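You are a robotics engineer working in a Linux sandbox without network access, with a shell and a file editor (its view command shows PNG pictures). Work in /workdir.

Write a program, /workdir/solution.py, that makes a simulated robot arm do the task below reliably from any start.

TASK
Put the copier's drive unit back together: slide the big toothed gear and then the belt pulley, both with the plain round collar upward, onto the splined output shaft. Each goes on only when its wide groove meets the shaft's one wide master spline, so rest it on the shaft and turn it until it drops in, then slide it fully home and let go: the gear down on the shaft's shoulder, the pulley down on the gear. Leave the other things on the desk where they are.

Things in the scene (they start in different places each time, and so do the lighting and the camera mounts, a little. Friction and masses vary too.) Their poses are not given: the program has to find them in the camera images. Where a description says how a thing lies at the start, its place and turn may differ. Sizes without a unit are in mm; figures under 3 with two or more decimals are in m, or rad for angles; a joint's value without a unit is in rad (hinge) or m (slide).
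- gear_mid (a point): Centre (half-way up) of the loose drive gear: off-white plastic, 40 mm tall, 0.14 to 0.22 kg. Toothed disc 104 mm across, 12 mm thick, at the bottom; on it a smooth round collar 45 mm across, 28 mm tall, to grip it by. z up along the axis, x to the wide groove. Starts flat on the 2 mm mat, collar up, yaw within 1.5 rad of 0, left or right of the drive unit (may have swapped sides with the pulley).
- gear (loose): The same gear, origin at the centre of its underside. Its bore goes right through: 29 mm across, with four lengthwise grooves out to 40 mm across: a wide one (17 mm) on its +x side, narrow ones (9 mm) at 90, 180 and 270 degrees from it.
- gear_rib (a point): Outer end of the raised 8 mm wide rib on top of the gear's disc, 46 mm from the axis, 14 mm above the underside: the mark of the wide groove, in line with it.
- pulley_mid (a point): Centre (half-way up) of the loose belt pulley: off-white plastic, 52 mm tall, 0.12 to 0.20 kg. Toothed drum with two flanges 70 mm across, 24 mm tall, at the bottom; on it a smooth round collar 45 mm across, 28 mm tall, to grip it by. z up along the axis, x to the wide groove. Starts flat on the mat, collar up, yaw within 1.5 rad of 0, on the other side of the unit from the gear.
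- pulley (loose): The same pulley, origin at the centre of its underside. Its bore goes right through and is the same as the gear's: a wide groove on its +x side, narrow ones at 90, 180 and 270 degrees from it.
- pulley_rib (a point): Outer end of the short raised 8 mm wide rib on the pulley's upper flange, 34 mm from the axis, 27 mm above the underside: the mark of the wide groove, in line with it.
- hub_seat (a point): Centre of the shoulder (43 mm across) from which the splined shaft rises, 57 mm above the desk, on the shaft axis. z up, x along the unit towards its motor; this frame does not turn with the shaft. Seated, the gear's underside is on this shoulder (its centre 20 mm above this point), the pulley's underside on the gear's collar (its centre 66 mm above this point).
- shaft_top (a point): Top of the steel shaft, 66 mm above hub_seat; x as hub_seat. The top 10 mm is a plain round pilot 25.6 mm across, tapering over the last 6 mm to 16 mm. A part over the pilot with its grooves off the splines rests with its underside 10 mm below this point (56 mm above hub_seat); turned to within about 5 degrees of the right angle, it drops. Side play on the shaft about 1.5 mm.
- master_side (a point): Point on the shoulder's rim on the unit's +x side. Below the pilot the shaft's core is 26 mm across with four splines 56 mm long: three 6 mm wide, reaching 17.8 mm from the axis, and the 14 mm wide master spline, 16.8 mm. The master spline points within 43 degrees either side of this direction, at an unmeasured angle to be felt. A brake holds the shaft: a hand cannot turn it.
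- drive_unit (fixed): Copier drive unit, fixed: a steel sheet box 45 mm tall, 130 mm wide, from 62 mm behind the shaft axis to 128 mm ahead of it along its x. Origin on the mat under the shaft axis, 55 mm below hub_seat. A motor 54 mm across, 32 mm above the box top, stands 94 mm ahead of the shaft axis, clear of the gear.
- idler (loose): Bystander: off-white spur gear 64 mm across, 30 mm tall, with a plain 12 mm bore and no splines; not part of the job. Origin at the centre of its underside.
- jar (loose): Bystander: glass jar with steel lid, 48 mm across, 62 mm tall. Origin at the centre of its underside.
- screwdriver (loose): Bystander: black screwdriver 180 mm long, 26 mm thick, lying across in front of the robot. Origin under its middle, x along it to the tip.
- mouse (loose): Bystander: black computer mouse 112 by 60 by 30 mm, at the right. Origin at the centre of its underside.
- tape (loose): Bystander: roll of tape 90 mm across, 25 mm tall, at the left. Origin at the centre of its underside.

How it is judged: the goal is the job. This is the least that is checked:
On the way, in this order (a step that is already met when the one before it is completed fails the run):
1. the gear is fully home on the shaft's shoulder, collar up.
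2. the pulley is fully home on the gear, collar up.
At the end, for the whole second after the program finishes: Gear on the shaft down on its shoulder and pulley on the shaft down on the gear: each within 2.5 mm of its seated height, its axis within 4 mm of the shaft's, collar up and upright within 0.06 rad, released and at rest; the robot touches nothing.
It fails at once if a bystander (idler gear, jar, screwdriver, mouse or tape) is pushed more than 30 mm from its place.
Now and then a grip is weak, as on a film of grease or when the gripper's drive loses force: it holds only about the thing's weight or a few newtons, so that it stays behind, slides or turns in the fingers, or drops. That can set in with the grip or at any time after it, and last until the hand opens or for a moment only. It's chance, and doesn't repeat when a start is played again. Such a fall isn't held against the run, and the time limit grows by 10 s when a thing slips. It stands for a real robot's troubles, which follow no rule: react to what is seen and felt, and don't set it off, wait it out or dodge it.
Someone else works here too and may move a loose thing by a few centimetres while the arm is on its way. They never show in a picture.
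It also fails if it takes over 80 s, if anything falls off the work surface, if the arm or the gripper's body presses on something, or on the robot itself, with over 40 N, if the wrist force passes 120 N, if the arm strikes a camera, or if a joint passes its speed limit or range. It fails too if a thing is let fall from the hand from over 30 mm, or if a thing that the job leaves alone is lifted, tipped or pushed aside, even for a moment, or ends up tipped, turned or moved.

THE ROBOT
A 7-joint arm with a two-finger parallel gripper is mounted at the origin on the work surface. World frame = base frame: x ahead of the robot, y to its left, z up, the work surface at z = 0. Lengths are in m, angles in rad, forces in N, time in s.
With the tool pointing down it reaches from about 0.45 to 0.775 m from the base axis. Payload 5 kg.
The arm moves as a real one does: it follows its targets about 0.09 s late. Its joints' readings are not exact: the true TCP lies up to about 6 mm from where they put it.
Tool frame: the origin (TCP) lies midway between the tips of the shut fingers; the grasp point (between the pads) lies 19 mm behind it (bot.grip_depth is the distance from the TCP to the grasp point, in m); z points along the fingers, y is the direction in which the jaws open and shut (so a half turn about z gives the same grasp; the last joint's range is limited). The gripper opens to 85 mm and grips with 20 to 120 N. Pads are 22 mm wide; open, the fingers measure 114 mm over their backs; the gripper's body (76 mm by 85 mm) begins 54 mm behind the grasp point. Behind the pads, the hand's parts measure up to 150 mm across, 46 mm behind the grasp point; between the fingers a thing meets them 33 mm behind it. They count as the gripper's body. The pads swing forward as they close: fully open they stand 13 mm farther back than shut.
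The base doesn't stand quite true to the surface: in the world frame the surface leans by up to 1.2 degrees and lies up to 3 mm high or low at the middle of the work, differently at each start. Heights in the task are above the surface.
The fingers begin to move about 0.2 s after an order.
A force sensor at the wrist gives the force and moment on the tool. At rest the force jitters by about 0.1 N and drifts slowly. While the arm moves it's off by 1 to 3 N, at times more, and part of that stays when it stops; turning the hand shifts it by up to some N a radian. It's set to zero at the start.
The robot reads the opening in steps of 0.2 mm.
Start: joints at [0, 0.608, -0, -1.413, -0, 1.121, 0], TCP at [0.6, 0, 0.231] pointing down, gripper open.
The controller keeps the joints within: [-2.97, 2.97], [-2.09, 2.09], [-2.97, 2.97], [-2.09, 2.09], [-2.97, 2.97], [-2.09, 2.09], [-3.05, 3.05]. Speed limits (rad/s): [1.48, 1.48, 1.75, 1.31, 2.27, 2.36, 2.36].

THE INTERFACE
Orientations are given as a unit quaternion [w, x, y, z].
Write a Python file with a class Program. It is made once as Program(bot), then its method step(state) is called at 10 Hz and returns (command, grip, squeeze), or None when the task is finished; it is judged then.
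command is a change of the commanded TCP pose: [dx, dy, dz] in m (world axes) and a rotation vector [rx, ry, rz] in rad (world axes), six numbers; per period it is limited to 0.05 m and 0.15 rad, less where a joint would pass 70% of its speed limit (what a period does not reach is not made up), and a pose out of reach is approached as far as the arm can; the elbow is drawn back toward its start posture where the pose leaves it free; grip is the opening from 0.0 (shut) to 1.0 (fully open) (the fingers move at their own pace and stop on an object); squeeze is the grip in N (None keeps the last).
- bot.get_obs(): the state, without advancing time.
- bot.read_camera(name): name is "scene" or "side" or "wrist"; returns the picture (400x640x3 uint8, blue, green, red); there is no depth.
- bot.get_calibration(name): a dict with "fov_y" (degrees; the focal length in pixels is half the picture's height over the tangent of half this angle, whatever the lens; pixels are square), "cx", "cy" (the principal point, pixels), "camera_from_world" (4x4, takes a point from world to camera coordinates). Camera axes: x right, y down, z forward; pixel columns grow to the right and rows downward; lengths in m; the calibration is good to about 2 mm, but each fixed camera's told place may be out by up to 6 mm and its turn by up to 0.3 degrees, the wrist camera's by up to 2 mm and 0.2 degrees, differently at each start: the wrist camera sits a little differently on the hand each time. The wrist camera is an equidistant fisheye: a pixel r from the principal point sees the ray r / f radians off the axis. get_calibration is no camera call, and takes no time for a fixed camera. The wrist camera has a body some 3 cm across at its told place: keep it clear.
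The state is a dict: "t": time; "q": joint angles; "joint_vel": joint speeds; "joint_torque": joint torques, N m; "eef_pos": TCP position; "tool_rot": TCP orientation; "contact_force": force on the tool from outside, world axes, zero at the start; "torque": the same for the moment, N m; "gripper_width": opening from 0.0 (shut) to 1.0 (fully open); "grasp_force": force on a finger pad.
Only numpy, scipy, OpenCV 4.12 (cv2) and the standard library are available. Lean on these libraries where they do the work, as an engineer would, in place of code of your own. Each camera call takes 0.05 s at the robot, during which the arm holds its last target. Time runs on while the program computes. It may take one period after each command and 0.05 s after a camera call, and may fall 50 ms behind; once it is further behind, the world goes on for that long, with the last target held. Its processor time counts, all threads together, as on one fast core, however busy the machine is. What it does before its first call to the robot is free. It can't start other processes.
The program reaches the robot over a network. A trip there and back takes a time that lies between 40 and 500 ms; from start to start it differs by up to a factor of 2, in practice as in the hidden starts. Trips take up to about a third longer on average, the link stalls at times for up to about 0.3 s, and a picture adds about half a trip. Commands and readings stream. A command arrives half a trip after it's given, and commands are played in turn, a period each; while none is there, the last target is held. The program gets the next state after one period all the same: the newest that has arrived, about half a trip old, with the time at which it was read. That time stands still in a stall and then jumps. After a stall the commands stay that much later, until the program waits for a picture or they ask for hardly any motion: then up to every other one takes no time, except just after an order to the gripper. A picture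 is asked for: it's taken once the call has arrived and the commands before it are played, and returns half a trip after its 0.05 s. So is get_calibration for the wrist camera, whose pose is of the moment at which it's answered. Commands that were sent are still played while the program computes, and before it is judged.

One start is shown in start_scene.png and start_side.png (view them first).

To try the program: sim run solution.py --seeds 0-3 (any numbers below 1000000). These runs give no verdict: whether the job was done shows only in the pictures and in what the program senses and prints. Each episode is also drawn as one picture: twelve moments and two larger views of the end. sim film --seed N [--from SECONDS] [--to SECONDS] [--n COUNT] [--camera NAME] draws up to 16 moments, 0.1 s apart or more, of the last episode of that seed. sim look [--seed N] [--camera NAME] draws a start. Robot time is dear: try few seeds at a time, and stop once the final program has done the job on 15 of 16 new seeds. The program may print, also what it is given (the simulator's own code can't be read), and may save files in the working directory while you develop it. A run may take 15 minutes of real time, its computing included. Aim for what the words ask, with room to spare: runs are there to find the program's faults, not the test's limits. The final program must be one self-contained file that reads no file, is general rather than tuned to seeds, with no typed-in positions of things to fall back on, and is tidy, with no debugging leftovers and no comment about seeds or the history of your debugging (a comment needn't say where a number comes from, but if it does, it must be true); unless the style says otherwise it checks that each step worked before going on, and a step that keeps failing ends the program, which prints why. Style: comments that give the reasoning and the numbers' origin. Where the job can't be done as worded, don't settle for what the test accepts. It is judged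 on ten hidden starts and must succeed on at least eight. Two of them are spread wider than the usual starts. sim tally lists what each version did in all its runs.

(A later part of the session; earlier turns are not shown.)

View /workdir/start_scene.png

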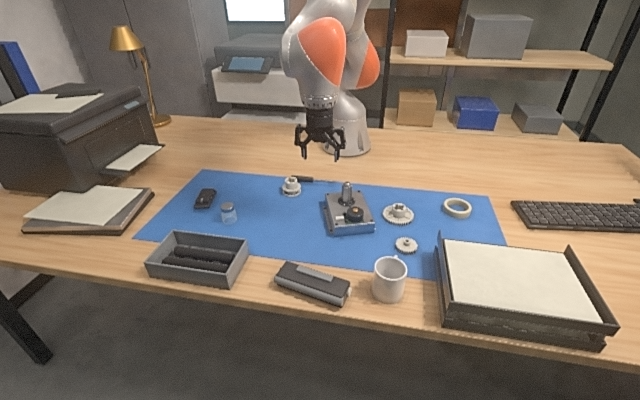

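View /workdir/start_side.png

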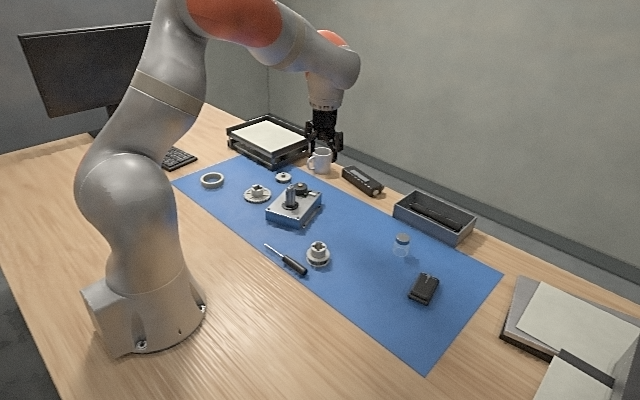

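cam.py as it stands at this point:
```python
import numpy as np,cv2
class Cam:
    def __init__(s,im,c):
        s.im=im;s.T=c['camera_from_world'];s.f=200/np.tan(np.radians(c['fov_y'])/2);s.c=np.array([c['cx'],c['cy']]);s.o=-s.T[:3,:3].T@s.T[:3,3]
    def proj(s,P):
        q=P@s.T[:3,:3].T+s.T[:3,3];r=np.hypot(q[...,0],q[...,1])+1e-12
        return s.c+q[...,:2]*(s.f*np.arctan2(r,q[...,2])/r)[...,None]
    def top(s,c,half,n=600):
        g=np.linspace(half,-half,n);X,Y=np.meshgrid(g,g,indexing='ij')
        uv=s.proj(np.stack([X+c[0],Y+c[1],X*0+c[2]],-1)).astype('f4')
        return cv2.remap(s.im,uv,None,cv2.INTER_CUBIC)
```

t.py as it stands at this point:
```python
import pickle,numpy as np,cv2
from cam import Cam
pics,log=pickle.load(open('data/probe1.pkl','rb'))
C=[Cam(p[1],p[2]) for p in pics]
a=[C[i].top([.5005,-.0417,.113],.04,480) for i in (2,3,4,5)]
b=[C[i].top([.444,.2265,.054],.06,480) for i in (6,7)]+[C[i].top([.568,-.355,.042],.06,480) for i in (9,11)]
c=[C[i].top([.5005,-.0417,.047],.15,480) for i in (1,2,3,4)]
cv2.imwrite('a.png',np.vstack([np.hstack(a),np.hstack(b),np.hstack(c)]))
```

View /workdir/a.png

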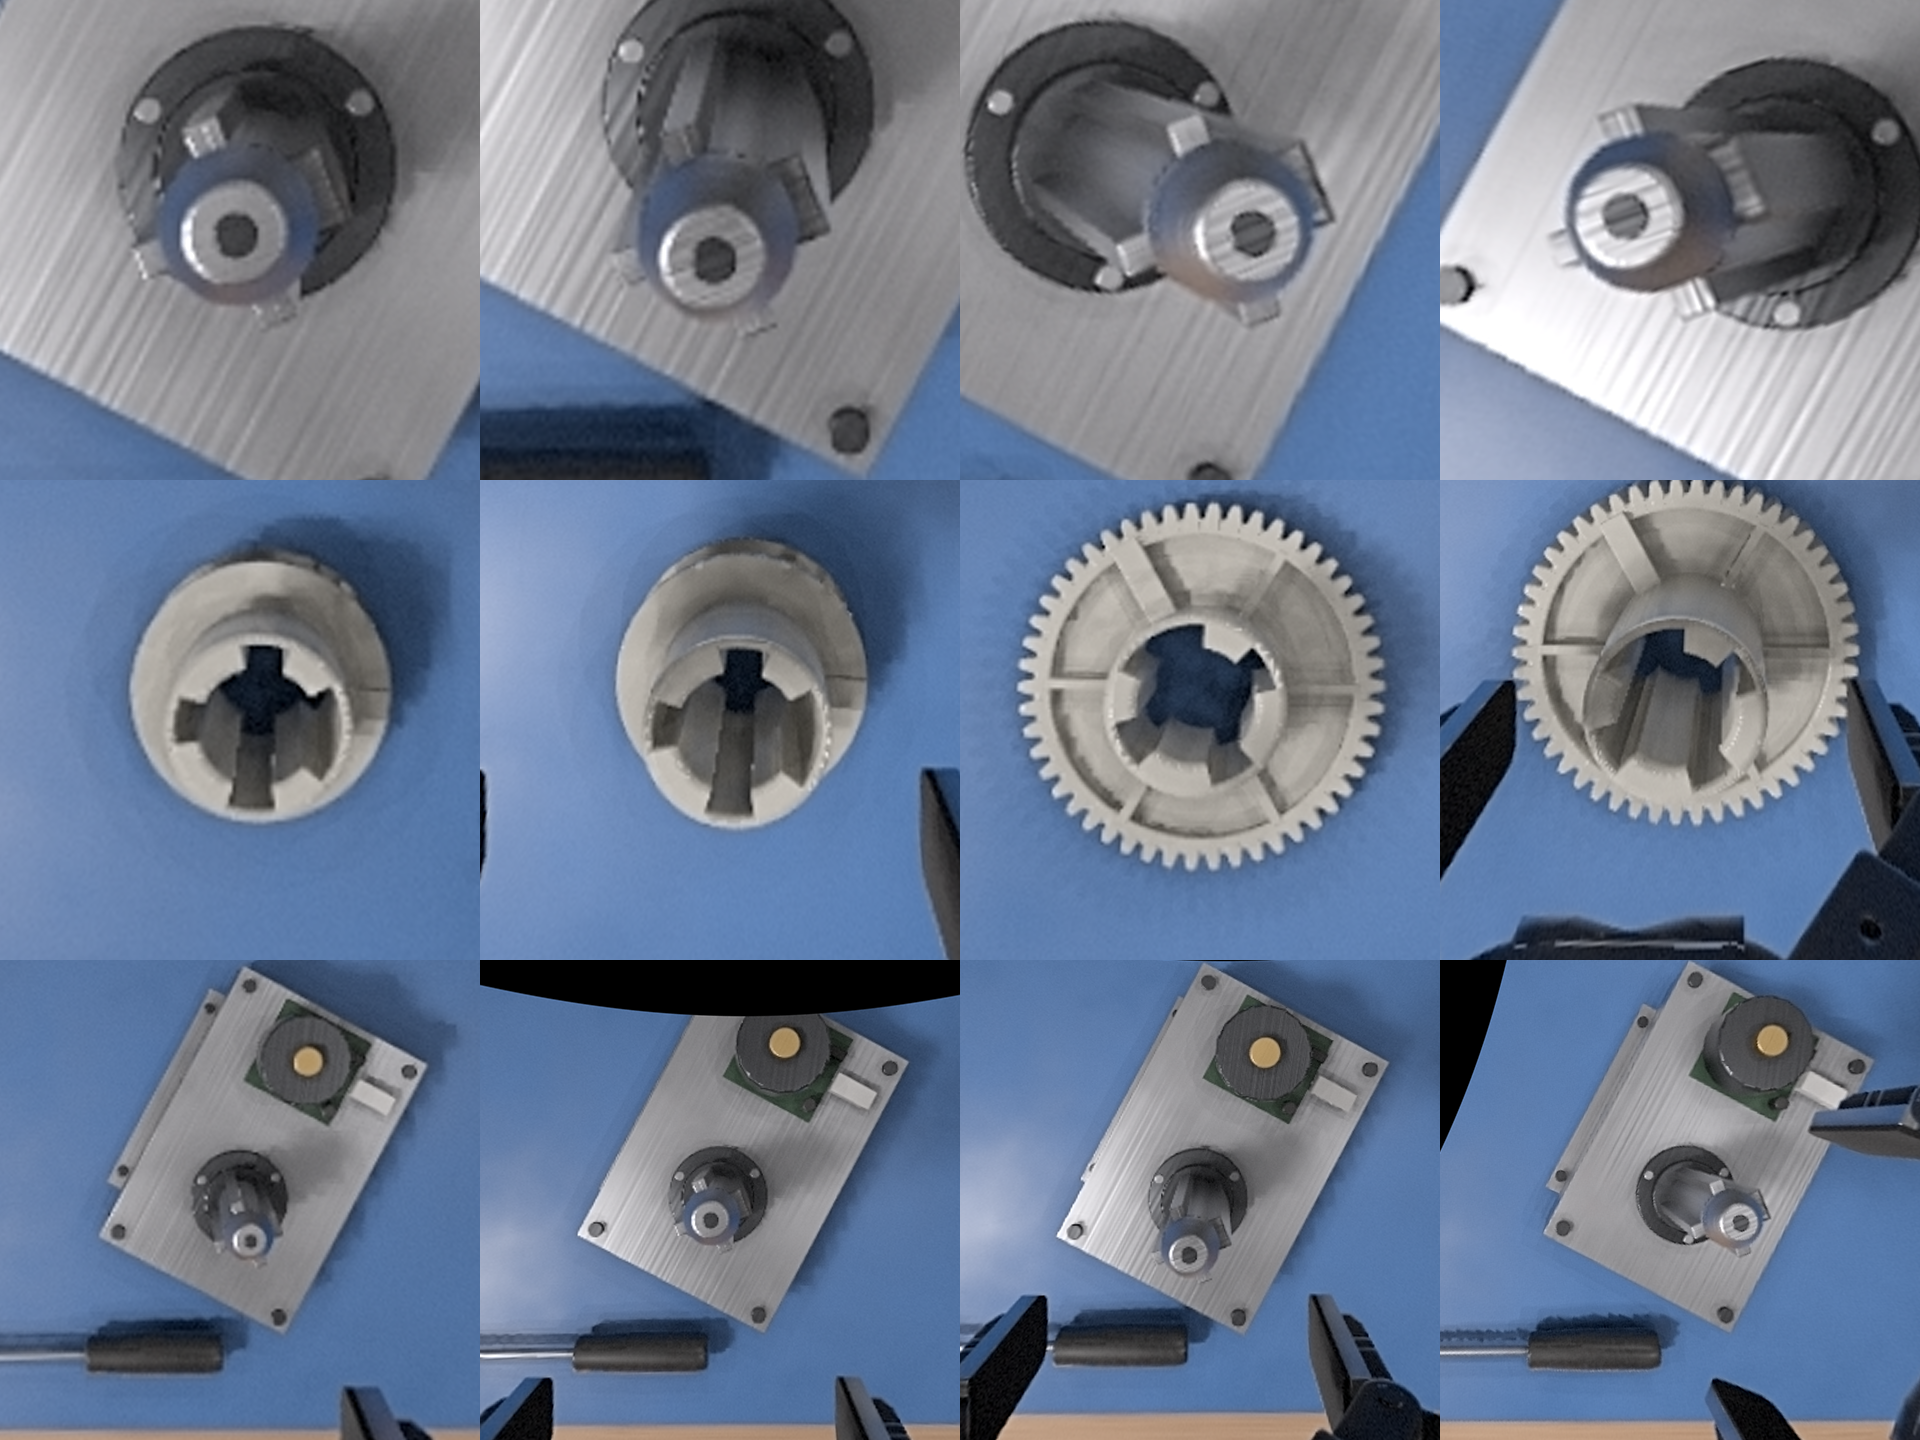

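```bash
cd /workdir; cat > t.py <<'E'
import pickle,numpy as np,cv2
from cam import Cam
pics,log=pickle.load(open('data/probe1.pkl','rb'))
C=[Cam(p[1],p[2]) for p in pics]
def grid(im,half):
    n=im.shape[0];s=n/2/half
    for k in np.arange(-half//10*10,half,10):
        p=int(round(n/2+k*s));cv2.line(im,(p,0),(p,8),(0,0,255));cv2.line(im,(0,p),(8,p),(0,0,255))
    return im
a=[grid(C[9].top([.568,-.355,.014],.06,900),60),grid(C[9].top([.568,-.355,.042],.03,900),30)]
b=[grid(C[7].top([.444,.2265,.054],.045,900),45),grid(C[3].top([.5005,-.0417,.123],.03,900),30)]
cv2.imwrite('a.png',np.vstack([np.hstack(a),np.hstack(b)]))
im=C[9].top([.568,-.355,.014],.06,1200).astype('f4');ch=im[...,2]-im[...,0]
m=(ch>-25).astype('u1');cs,_=cv2.findContours(m,0,1);c=max(cs,key=cv2.contourArea)[:,0].astype(float)
(cx,cy),r=cv2.minEnclosingCircle(c.astype('f4'));print(cx,cy,r)
th=np.linspace(0,2*np.pi,2048,endpoint=False)
for rr in range(400,540,10):
    v=cv2.remap(im[...,2],(cx+rr*np.cos(th))[None].astype('f4'),(cy+rr*np.sin(th))[None].astype('f4'),1)[0]
    F=np.fft.rfft(v-v.mean());k=np.argmax(abs(F[20:]))+20;print(rr/10,v.mean().round(),k,(abs(F[k])/1024).round())
E
python3 t.py
```

View /workdir/a.png

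```text
586.4801635742188 560.7308959960938 526.0178833007812
40.0 155.0 24 8.0
41.0 146.0 24 10.0
42.0 137.0 24 9.0
43.0 130.0 24 9.0
44.0 163.0 25 4.0
45.0 182.0 27 1.0
46.0 183.0 48 1.0
47.0 182.0 49 4.0
48.0 173.0 49 17.0
49.0 150.0 50 54.0
50.0 139.0 50 68.0
51.0 131.0 50 71.0
52.0 115.0 50 61.0
53.0 84.0 50 22.0
```

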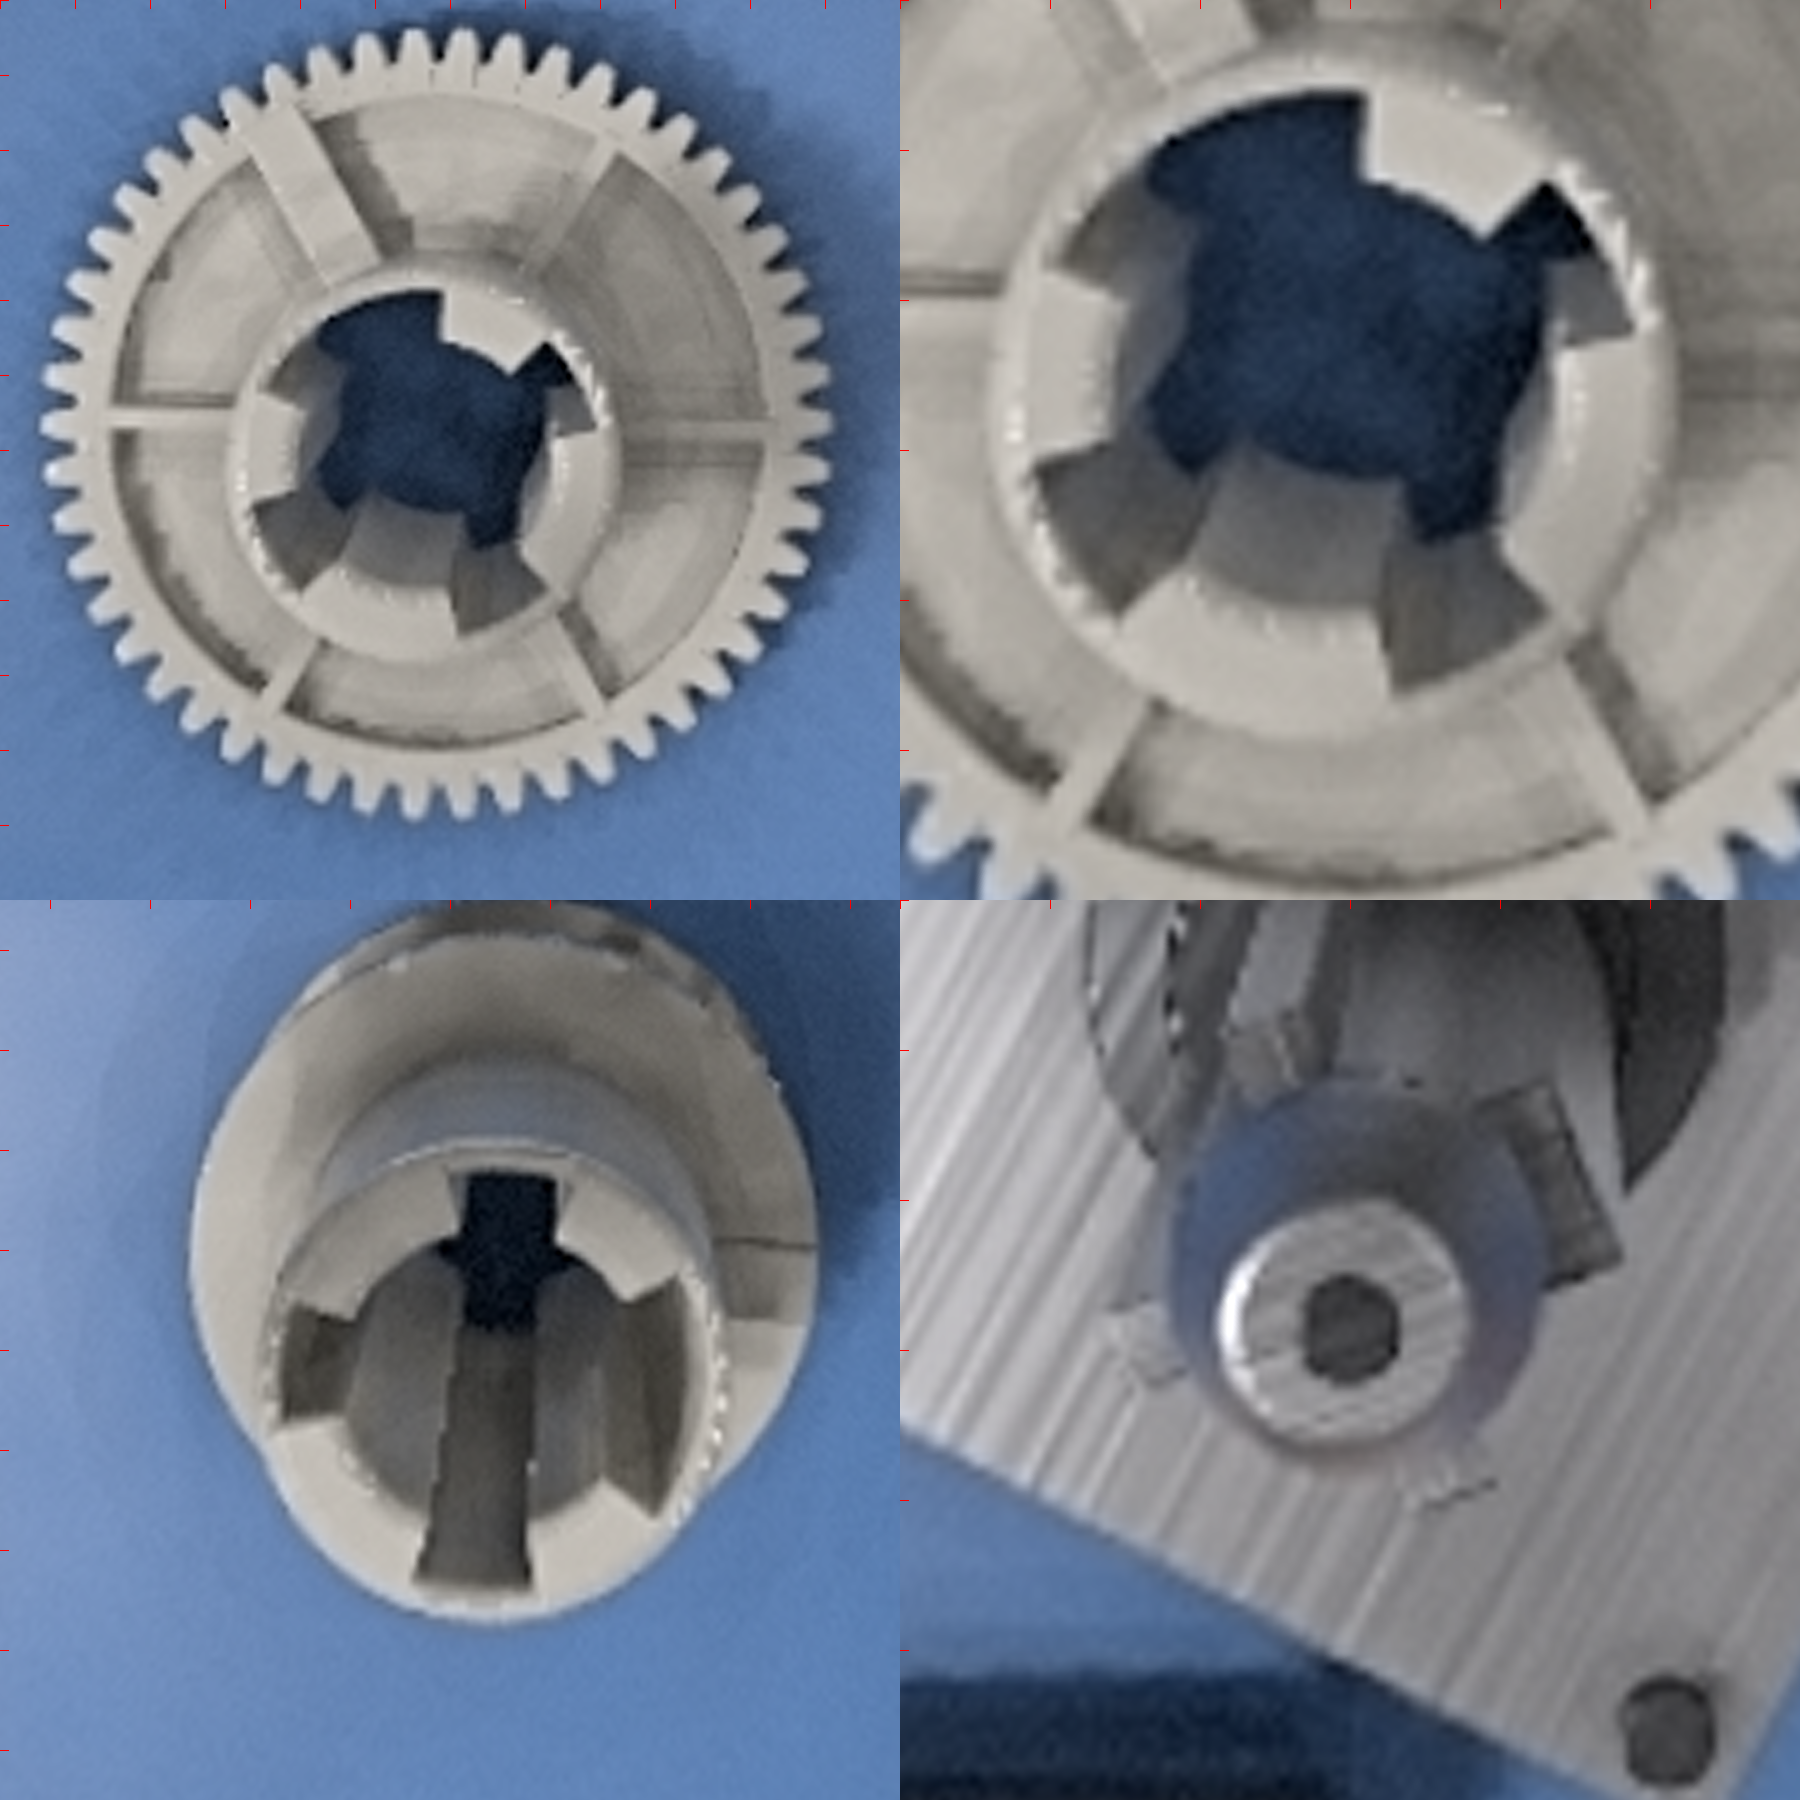

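```bash
cd /workdir; cat > vis.py <<'E'
import cv2
import numpy as np
from scipy.spatial.transform import Rotation

cv2.setNumThreads(1)  # processor time is charged for all threads together

MM = 1e-3
DEG = np.pi / 180
UP = np.array([0.0, 0.0, 1.0])

# Heights from the task. The unit's frame is taken at hub_seat.
SEAT_OVER_MAT = 55 * MM
MAT_TOP = 2 * MM
BOX_TOP = -10 * MM
SPLINE_TOP = 56 * MM
SHAFT_TOP = 66 * MM
COLLAR_RADIUS = 22.5 * MM
COLLAR_HEIGHT = 28 * MM


# ---------------------------------------------------------------- poses (4x4 matrices)

def pose(position=(0, 0, 0), rotvec=(0, 0, 0)):
    result = np.eye(4)
    result[:3, :3] = Rotation.from_rotvec(rotvec).as_matrix()
    result[:3, 3] = position
    return result


def along_z(height=0.0, turn=0.0):
    """A slide along, and a turn about, a frame's own z axis."""
    return pose((0, 0, height), (0, 0, turn))


def apply(frame, points):
    return points @ frame[:3, :3].T + frame[:3, 3]


def between(a, b):
    """Pose b as seen from pose a."""
    return np.linalg.inv(a) @ b


def difference(a, b):
    """Shift and rotation vector, in world axes, that take pose a to pose b."""
    turn = Rotation.from_matrix(b[:3, :3] @ a[:3, :3].T).as_rotvec()
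    return np.r_[b[:3, 3] - a[:3, 3], turn]


def displaced(frame, change):
    """The inverse of difference()."""
    result = pose(frame[:3, 3] + change[:3], change[3:])
    result[:3, :3] = result[:3, :3] @ frame[:3, :3]
    return result


def yaw_of(frame):
    return np.arctan2(frame[1, 0], frame[0, 0])


def tilt_of(frame):
    return np.arccos(np.clip(frame[2, 2], -1, 1))


def wrap(angle):
    return (angle + np.pi) % (2 * np.pi) - np.pi


# ---------------------------------------------------------------- edge models
# A model is an array of rows (point, tangent), in m. The builders take mm and degrees.

def arc(radius, z, start=0, stop=360, spacing=2.0, centre=(0, 0)):
    count = max(2, round(radius * (stop - start) * DEG / spacing))
    a = (start + (np.arange(count) + 0.5) / count * (stop - start)) * DEG
    points = np.c_[centre[0] + radius * np.cos(a), centre[1] + radius * np.sin(a), z + 0 * a]
    return np.c_[points * MM, -np.sin(a), np.cos(a), 0 * a]


def line(a, b, z, turn=0, spacing=2.0):
    a, b = np.r_[a, z], np.r_[b, z]
    length = np.linalg.norm(b - a)
    count = max(1, round(length / spacing))
    points = a + np.outer((np.arange(count) + 0.5) / count, b - a)
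    spin = along_z(turn=turn * DEG)
    return np.c_[apply(spin, points * MM), np.tile(apply(spin, (b - a) / length), (count, 1))]


def bar(inner, outer, width, z, turn=0, spacing=2.0):
    """The two long edges of a radial bar."""
    return np.vstack([line((inner, y), (outer, y), z, turn, spacing) for y in (-width / 2, width / 2)])


def collar_edges(z):
    """The collar's top face. Pictures show the grooves as sectors, their width taken at the bore."""
    halves = [np.arcsin(width / 29) / DEG for width in (17, 9, 9, 9)]
    edges = [arc(22.5, z, spacing=3)]
    for i, half in enumerate(halves):
        edges += [arc(20, z, 90 * i - half + 3, 90 * i + half - 3, 1.5),
                  arc(14.5, z, 90 * i + half + 3, 90 * i + 87 - halves[(i + 1) % 4], 1.5)]
        edges += [line((15, 0), (19.5, 0), z, 90 * i + side * half, 0.8) for side in (-1, 1)]
    return np.vstack(edges)


class Part:
    """One of the two parts; its frame is at the centre of its underside, x to the wide groove."""

    def __init__(self, name, height, seat, circles, rim, marks):
        self.name = name
        self.height = height * MM
        self.seat = seat * MM          # height of its underside over hub_seat when home
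        self.circles = circles         # (radius, z) in mm, for the coarse search
        self.round = np.vstack([rim, arc(22.5, height, spacing=3)])  # edges that don't depend on yaw
        self.edges = np.vstack([rim, collar_edges(height), *marks])


# Measured in close-up pictures: the gear's 50 teeth, its rim's inner edge (43.5 mm) and its 3 mm spokes.
TOOTH_FLANKS = [line((48.3, side * 2.0), (51.5, side * 1.0), 12, 7.2 * i, 3) for i in range(50) for side in (-1, 1)]
GEAR = Part("gear", 40, 0, [(43.5, 12), (47.5, 12), (52, 12), (22.5, 40), (20, 40), (14.5, 40)],
            np.vstack([arc(43.5, 12, spacing=3)]),
            [bar(25, 43, 8, 14, spacing=1.5), *TOOTH_FLANKS,
             *[arc(52, 12, 7.2 * i - 0.3, 7.2 * i + 0.3)[:1] for i in range(50)],
             *[bar(26, 42, 3, 12, 60 * i, 4) for i in range(1, 6)]])
PULLEY = Part("pulley", 52, 40, [(35, 24), (22.5, 52), (20, 52), (14.5, 52)],
              arc(35, 24), [bar(24, 33, 8, 27)])

# Measured in close-up pictures: the bearing flange, the corner screws and the shaft's centre hole.
BOX_CORNERS = [(-62, -65), (128, -65), (128, 65), (-62, 65)]
BOX_EDGES = np.vstack([line(BOX_CORNERS[i - 1], BOX_CORNERS[i], -10, spacing=4) for i in range(4)]
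                      + [arc(30, -6, spacing=4), arc(27, 22, spacing=4, centre=(94, 0))])
TIP_EDGES = np.vstack([arc(3.2, 66, spacing=0.6), arc(8, 66, spacing=1)])
UNIT_EDGES = np.vstack([BOX_EDGES, TIP_EDGES])
SPLINE_EDGES = np.vstack([
    edges for turn, width, reach in ((0, 14, 16.8), (90, 6, 17.8), (180, 6, 17.8), (270, 6, 17.8))
    for edges in (bar(13.3 if turn else 12, reach, width, 56, turn, 0.7),
                  line((reach, -width / 2), (reach, width / 2), 56, turn, 1.0))])


# ---------------------------------------------------------------- pictures

def sample(image, pixels):
    """Bilinear look-up at an (n, m, 2) array of pixel positions; zero outside the picture."""
    return cv2.remap(image, pixels.astype(np.float32), None, cv2.INTER_LINEAR)


def gradients(image):
    """x and y gradients of brightness and of blueness, which sets things off from the mat."""
    blue, green, red = cv2.split(cv2.GaussianBlur(image.astype(np.float32), (0, 0), 0.7))
    channels = ((blue + green + red) / 3, 0.6 * (blue - red))
    return cv2.merge([cv2.Sobel(c, cv2.CV_32F, dx, 1 - dx, scale=1 / 8) for c in channels for dx in (1, 0)])


def directions(grad, blur):
    """Edge direction as (cos 2a, sin 2a), fading to zero where the contrast is near the noise.

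    Strong and faint edges then count alike, whatever the lighting, and clutter averages to zero."""
    gx, gy = grad[..., 0::2], grad[..., 1::2]
    xx, yy, xy = (p[..., 0] + p[..., 1] for p in (gx * gx, gy * gy, gx * gy))
    strength = xx + yy + 4.0 ** 2
    return cv2.GaussianBlur(cv2.merge([(xx - yy) / strength, 2 * xy / strength]), (0, 0), blur)


class View:
    """A wrist picture together with where it was taken from."""

    def __init__(self, image, lens, hand, mount, opening):
        self.image, self.hand, self.mount, self.opening = image, hand, mount, opening
        self.focal = image.shape[0] / 2 / np.tan(lens["fov_y"] * DEG / 2)
        self.centre = np.array([lens["cx"], lens["cy"]])
        self.grad = gradients(image)
        self.directions = directions(self.grad, 0.7)

    @property
    def camera(self):
        return self.hand @ self.mount

    def project(self, points):
        """Equidistant fisheye projection of world points."""
        camera = self.camera
        p = (points - camera[:3, 3]) @ camera[:3, :3]
        off_axis = np.hypot(p[..., 0], p[..., 1]) + 1e-12
        return self.centre + p[..., :2] * (self.focal * np.arctan2(off_axis, p[..., 2]) / off_axis)[..., None]

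    def outline(self, points, tangents):
        """Pixels of edge points, and the edges' unit normals in the picture."""
        pixels = self.project(points)
        step = self.project(points + 0.1 * MM * tangents) - pixels
        return pixels, step[..., ::-1] * (1, -1) / np.linalg.norm(step, axis=-1, keepdims=True)

    def sees(self, points):
        """Which points are inside the picture and not behind the gripper."""
        pixels = self.project(points)
        seen = np.all((pixels > 3) & (pixels < np.array(self.image.shape[1::-1]) - 4), axis=-1)
        eye = self.mount[:3, 3]
        rays = apply(np.linalg.inv(self.hand), points) - eye
        # Follow each ray to the fingers' front, middle and back (22 mm wide pads, tips 13 mm back when open).
        tips = -13 * MM * (self.opening / (85 * MM)) ** 2
        for x in (13 * MM, 0.0, -13 * MM):
            share = (x - eye[0]) / np.minimum(rays[..., 0], -1e-9)
            y, z = np.abs(eye[1] + share * rays[..., 1]), eye[2] + share * rays[..., 2]
            fingers = (z < tips + 2 * MM) & (y > self.opening / 2 - MM) & (y < self.opening / 2 + 20 * MM - z)
            seen &= ~((share < 1) & (fingers | (z < -50 * MM)))
        return seen

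    def top_down(self, xs, ys, z):
        """The picture redrawn on the level plane at height z, rows along x and columns along y."""
        x, y = np.meshgrid(xs, ys, indexing="ij")
        pixels = self.project(np.dstack([x, y, np.full_like(x, z)])).astype(np.float32)
        return cv2.remap(self.image, pixels, None, cv2.INTER_LINEAR, borderMode=cv2.BORDER_REPLICATE)


def visible(view, edges, frame, post):
    """The edges that the camera sees; post = (radius, top) is the collar or shaft, which hides some."""
    radius, top = post
    eye = apply(np.linalg.inv(frame), view.camera[:3, 3])
    points = edges[:, :3]
    # The stretch of each sight line that runs below the post's top must stay outside its radius.
    run = (eye - points)[:, :2] * (np.maximum(top - points[:, 2], 0) / (eye[2] - points[:, 2]))[:, None]
    share = np.clip(-np.sum(points[:, :2] * run, 1) / (np.sum(run * run, 1) + 1e-12), 0, 1)
    clear = np.linalg.norm(points[:, :2] + share[:, None] * run, axis=1) > radius
    return edges[(clear | (points[:, 2] > top - MM)) & view.sees(apply(frame, points))]


def agreement(view, edges, frames):
    """For each candidate pose, how well the picture's edges run along the model's: 0 by chance, 1 at best."""
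    frames = np.asarray(frames)
    turned = frames[:, :3, :3].transpose(0, 2, 1)
    pixels, normals = view.outline(edges[:, :3] @ turned + frames[:, None, :3, 3], edges[:, 3:] @ turned)
    found = sample(view.directions, pixels)
    nx, ny = normals[..., 0], normals[..., 1]
    return np.mean(found[..., 0] * (nx * nx - ny * ny) + found[..., 1] * 2 * nx * ny, axis=1)


def match_edges(view, edges, frame, reach):
    """Look up to `reach` pixels across each model edge for the picture's edge.

    Returns the offsets in pixels, their weights, and their derivatives by the edge points' positions."""
    points = apply(frame, edges[:, :3])
    pixels, normals = view.outline(points, edges[:, 3:] @ frame[:3, :3].T)
    steps = np.arange(-reach - 0.5, reach + 0.6, 0.5)
    grad = sample(view.grad, pixels[:, None] + steps[:, None] * normals[:, None])
    nx, ny = normals[:, 0, None, None], normals[:, 1, None, None]
    across = np.linalg.norm(grad[..., 0::2] * nx + grad[..., 1::2] * ny, axis=2)
    square = across[:, 1:-1] ** 2 / (np.sum(grad[:, 1:-1] ** 2, axis=2) + 4.0 ** 2)
    before, here, after = across[:, :-2], across[:, 1:-1], across[:, 2:]
    merit = np.sqrt(here) * square * ((here >= before) & (here > after)) * np.exp(-(steps[1:-1] / reach) ** 2)
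    best = np.arange(len(edges)), merit.argmax(1)
    # A parabola through the peak gives its place to a fraction of a pixel.
    fraction = (before - after)[best] / np.minimum(2 * (before - 2 * here + after)[best], -1e-6)
    offsets = steps[1:-1][best[1]] + 0.5 * np.clip(fraction, -0.5, 0.5)
    slopes = np.stack([np.sum((view.project(points + 1e-5 * axis) - pixels) * normals, 1) / 1e-5
                       for axis in np.eye(3)], axis=1)
    return offsets, square[best] ** 2 * (merit[best] > 0), slopes


def fit(views, edges, post, start, leeway, reaches, mount_leeway=1e-6):
    """Robust Gauss-Newton fit of a model's pose to the edges in some views.

    `leeway` is how far the pose may be from `start` (shift xyz, rotation xyz). With a `mount_leeway`
    the camera's place on the hand is fitted too, across the hand's axis, and updated in place."""
    frame, mount_shift = start, np.zeros(2)
    prior = 1 / np.r_[leeway, mount_leeway, mount_leeway]
    for reach in reaches:
        rows, errors = [np.diag(prior)], [-prior * np.r_[difference(start, frame), mount_shift]]
        for view in views:
            shown = visible(view, edges, frame, post)
            if len(shown) == 0:
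                continue
            offsets, weights, slopes = match_edges(view, shown, frame, reach)
            weights = np.sqrt(weights / (1 + (offsets / (0.35 * reach)) ** 2))
            arms = shown[:, :3] @ frame[:3, :3].T
            rows.append(weights[:, None] * np.c_[slopes, np.cross(arms, slopes), -slopes @ view.hand[:3, :2]])
            errors.append(weights * offsets)
        change = np.linalg.lstsq(np.vstack(rows), np.concatenate(errors), rcond=None)[0]
        frame = displaced(frame, change[:6])
        mount_shift += change[6:]
        views[0].mount[:2, 3] += change[6:]  # all views share one mount
    return frame


def quality(view, edges, post, frame):
    shown = visible(view, edges, frame, post)
    return agreement(view, shown, [frame])[0] if len(shown) > 0.3 * len(edges) else 0.0


def leeway(across, up, tilt, turn):
    return np.array([across * MM, across * MM, up * MM, tilt * DEG, tilt * DEG, turn * DEG])


def find_circles(view, circles, base, area, cell, count):
    """The `count` places in area = (xmin, xmax, ymin, ymax) that best show these coaxial circles."""
    margin = max(radius for radius, _ in circles) * MM + 3 * cell
    xs = np.arange(area[0] - margin, area[1] + margin, cell)
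    ys = np.arange(area[2] - margin, area[3] + margin, cell)
    border = round(margin / cell)
    row, column = np.mgrid[-border:border + 1, -border:border + 1]
    angle = 2 * np.arctan2(row, column)
    votes = 0.0
    for z in {z for _, z in circles}:
        found = directions(gradients(view.top_down(xs, ys, base + z * MM)), 0.7)
        rings = [np.exp(-(np.hypot(row, column) - radius * MM / cell) ** 2) for radius, h in circles if h == z]
        ring = sum(r / r.sum() for r in rings)
        for channel, wave in enumerate((np.cos(angle), np.sin(angle))):
            votes = votes + cv2.filter2D(found[..., channel], -1, (ring * wave).astype(np.float32))
    votes = votes[border:-border, border:-border]
    size = 2 * round(10 * MM / cell) + 1
    i, j = np.nonzero(votes == cv2.dilate(votes, np.ones((size, size), np.uint8)))
    order = np.argsort(-votes[i, j])[:count]
    return [np.array([xs[i[k] + border], ys[j[k] + border], base]) for k in order]


SHAFT_POST = (16 * MM, SHAFT_TOP)


def find_unit(view, area):
    """The unit's pose from afar: try the box at every yaw round each likely flange or motor top."""
    base = MAT_TOP + SEAT_OVER_MAT
    spins = [along_z(turn=turn) for turn in np.arange(-180, 180, 1.5) * DEG]
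    guesses = []
    for circles, ahead in (([(30, -6), (8, 66), (12.8, 58)], 0.0), ([(27, 22), (8, 24)], 94 * MM)):
        for place in find_circles(view, circles, base, area, 2 * MM, 2):
            frames = pose(place) @ np.array(spins) @ pose((-ahead, 0, 0))
            guesses.append(frames[agreement(view, BOX_EDGES[::2], frames).argmax()])
    fits = [fit([view], BOX_EDGES, SHAFT_POST, g, leeway(10, 4, 1, 5), (6, 4, 3, 2, 2)) for g in guesses]
    return max(((quality(view, BOX_EDGES, SHAFT_POST, f), f) for f in fits), key=lambda r: r[0])


def measure_unit(views, rough):
    """The unit's pose from close-ups at different hand yaws, which also show the camera mount's error."""
    frame = fit(views, BOX_EDGES, SHAFT_POST, rough, leeway(10, 5, 1, 5), (10, 6, 4, 3, 2), 2 * MM)
    frame = fit(views, UNIT_EDGES, SHAFT_POST, frame, leeway(3, 3, 1, 2), (3, 3, 2, 2, 1.5, 1.5), 2 * MM)
    return min(quality(view, TIP_EDGES, SHAFT_POST, frame) for view in views), frame


def master_angle(views, unit):
    """The master spline's likeliest angle from the unit's x axis (within 43 degrees, says the task)."""
    turns = np.arange(-46, 46.1, 0.5) * DEG
    frames = [unit @ along_z(turn=turn) for turn in turns]
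    scores = sum(agreement(view, SPLINE_EDGES, frames) for view in views) / len(views)
    return turns[scores.argmax()], scores


def measure_part(view, part, guess, room):
    """Fit a part whose axis is roughly known and whose yaw is not."""
    post = (COLLAR_RADIUS + MM, part.height)
    frame = fit([view], part.round, post, guess, room, (4, 3, 2))
    frames = frame @ np.array([along_z(turn=turn) for turn in np.arange(-180, 180, 1.5) * DEG])
    scores = agreement(view, collar_edges(part.height / MM), frames)
    # The grooves nearly repeat every quarter turn, so the whole model decides among the four.
    fits = [fit([view], part.edges, post, frames[(scores.argmax() + 60 * k) % 240], room, (2.5, 2, 1.5, 1.5))
            for k in range(4)]
    return max(((quality(view, part.edges, post, f), f) for f in fits), key=lambda r: r[0])
E
cat > dbg.py <<'E'
from vis import *
import pickle
np.set_printoptions(precision=2,suppress=True,linewidth=200)
def hand_of(o):
    T=np.eye(4);T[:3,:3]=Rotation.from_quat(o['tool_rot'],scalar_first=True).as_matrix();T[:3,3]=o['eef_pos'];return T
def show(f): return "%s rv %s yaw %.1f"%(f[:3,3]*1000,(f[:2,2]/DEG),yaw_of(f)/DEG)
def overlay(v,edges,f,post,size=480,half=None):
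    e=visible(v,edges,f,post);p=v.project(apply(f,e[:,:3] if len(e) else edges[:,:3]))
    c=(p.min(0)+p.max(0))/2;h=half or (p.max(0)-p.min(0)).max()/2+10;s=size/2/h
    M=np.array([[s,0,size/2-s*c[0]],[0,s,size/2-s*c[1]]]);im=cv2.warpAffine(v.image,M,(size,size),flags=cv2.INTER_CUBIC)
    for q in p: cv2.circle(im,tuple(np.round((q*s+M[:,2])*4).astype(int).tolist()),5,(0,0,255),-1,cv2.LINE_AA,2)
    return im
def sheet(ims,name,n=4):
    ims=list(ims)+[ims[0]*0]*(-len(ims)%n)
    cv2.imwrite(name,np.vstack([np.hstack(ims[i:i+n]) for i in range(0,len(ims),n)]))
E
cat > t.py <<'E'
from dbg import *
import time
pics,log=pickle.load(open('data/probe1.pkl','rb'))
mount=np.linalg.inv(pics[0][2]['camera_from_world']@hand_of(pics[0][3]))
V=[View(p[1],p[2],hand_of(p[3]),mount,p[3]['gripper_width']*.085) for p in pics]
A=(.38,.8,-.5,.5);ims=[]
t=time.process_time();q,u=find_unit(V[1],A);print(q,show(u),time.process_time()-t);ims.append(overlay(V[1],UNIT_EDGES,u,SHAFT_POST))
t=time.process_time();q,u=measure_unit(V[3:6],u);print(q,show(u),time.process_time()-t,mount[:3,3]*1000)
a,s=master_angle(V[3:6],u);print(a/DEG,s[::4])
for v in V[2:6]: print(master_angle([v],u)[0]/DEG)
ims.append(overlay(V[4],UNIT_EDGES,u,SHAFT_POST))
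for i in (3,4): ims.append(overlay(V[i],np.vstack([TIP_EDGES,SPLINE_EDGES]),u@along_z(turn=a),(0,0)))
for part,idx in ((GEAR,(1,8,9,10,11)),(PULLEY,(1,6,7))):
  for i in idx:
    t=time.process_time()
    cs=find_circles(V[i],part.circles,.002,A if i==1 else np.repeat(V[i].hand[:2,3],2)+[-.08,.08,-.08,.08],2*MM if i==1 else MM,3)
    r=[measure_part(V[i],part,pose(c),leeway(5,5,2,5)) for c in cs]
    q,f=max(r,key=lambda r:r[0]);print(part.name,i,np.array([x[0] for x in r]),show(f),round(time.process_time()-t,2))
    ims.append(overlay(V[i],part.edges,f,(.0235,part.height)))
f=measure_part(V[11],GEAR,pose([.568,-.355,.002]),leeway(5,5,2,5))[1];h=between(V[11].hand,f);print(show(h))
for i in (12,13,14,15):
    q,f=measure_part(V[i],GEAR,V[i].hand@h,leeway(5,5,2,5));print(q,show(between(V[i].hand,f)),show(between(u,f)));ims.append(overlay(V[i],GEAR.edges,f,(.0235,.04)))
sheet(ims,'a.png')
E
python3 t.py
```

View /workdir/a.png

```text
0.7425475952659178 [503.5  -40.88  61.03] rv [ 0.45 -0.61] yaw -28.3 0.3156158200000001
0.7228532174782697 [506.11 -41.39  62.29] rv [ 0.04 -0.75] yaw -28.2 0.05864543799999988 [  83.46   15.07 -142.5 ]
-39.5 [ 0.08  0.18  0.29  0.36  0.32  0.17  0.04 -0.02 -0.04 -0.04 -0.06 -0.06 -0.06 -0.05 -0.04 -0.05 -0.07 -0.08 -0.08 -0.07 -0.07 -0.08 -0.09 -0.1  -0.1  -0.1  -0.09 -0.08 -0.05 -0.04 -0.03 -0.05 -0.08
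 -0.1  -0.09 -0.06 -0.04 -0.01  0.02  0.04  0.04  0.03  0.01 -0.03 -0.05 -0.06 -0.03]
-38.0
-40.0
-39.5
-40.0
gear 1 [0.2  0.28 0.2 ] [ 570.04 -354.22    1.08] rv [ 0.3  -1.64] yaw 28.2 0.27
gear 8 [0.52 0.05 0.06] [ 573.23 -353.26    4.35] rv [ 0.12 -0.64] yaw -61.2 0.19
gear 9 [0.6  0.06 0.  ] [ 573.51 -353.68    3.55] rv [ 0.03 -0.61] yaw 28.8 0.19
gear 10 [0.58 0.   0.  ] [ 573.27 -353.56    3.65] rv [-0.12 -0.78] yaw 28.7 0.18
gear 11 [0.59 0.   0.  ] [ 573.38 -353.81    3.9 ] rv [ 0.06 -0.77] yaw 28.7 0.18
pulley 1 [0.41 0.34 0.24] [707.4  262.88  -2.29] rv [4.86 1.45] yaw 21.5 0.23
pulley 6 [0.83 0.13 0.06] [447.11 222.01  11.62] rv [-0.07 -0.7 ] yaw -95.6 0.17
pulley 7 [0.8 0.  0. ] [447.57 222.03  11.44] rv [-0.15 -0.58] yaw -95.4 0.15
[ 2.06 -0.35 20.55] rv [-0.89  0.2 ] yaw 71.8
0.1904851208048554 [ 3.92  0.63 20.07] rv [-1.37 -0.57] yaw 158.8 [ 207.   -246.68  -53.87] rv [-1.91  0.5 ] yaw -130.6
0.1895978514081796 [ 3.78  0.39 20.  ] rv [-0.93  0.12] yaw 159.1 [ 205.43 -244.83   91.74] rv [-1.14  0.09] yaw -130.9
0.22115558578347105 [ 5.4  -0.36 19.81] rv [-3.11  0.47] yaw -124.1 [-0.83  0.83 82.84] rv [-2.9  -1.24] yaw 152.3
0.2704638496414266 [ 5.69 -0.19 19.85] rv [-3.35 -0.26] yaw -125.1 [-0.04  0.65 54.87] rv [-3.49 -0.73] yaw 153.3
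```

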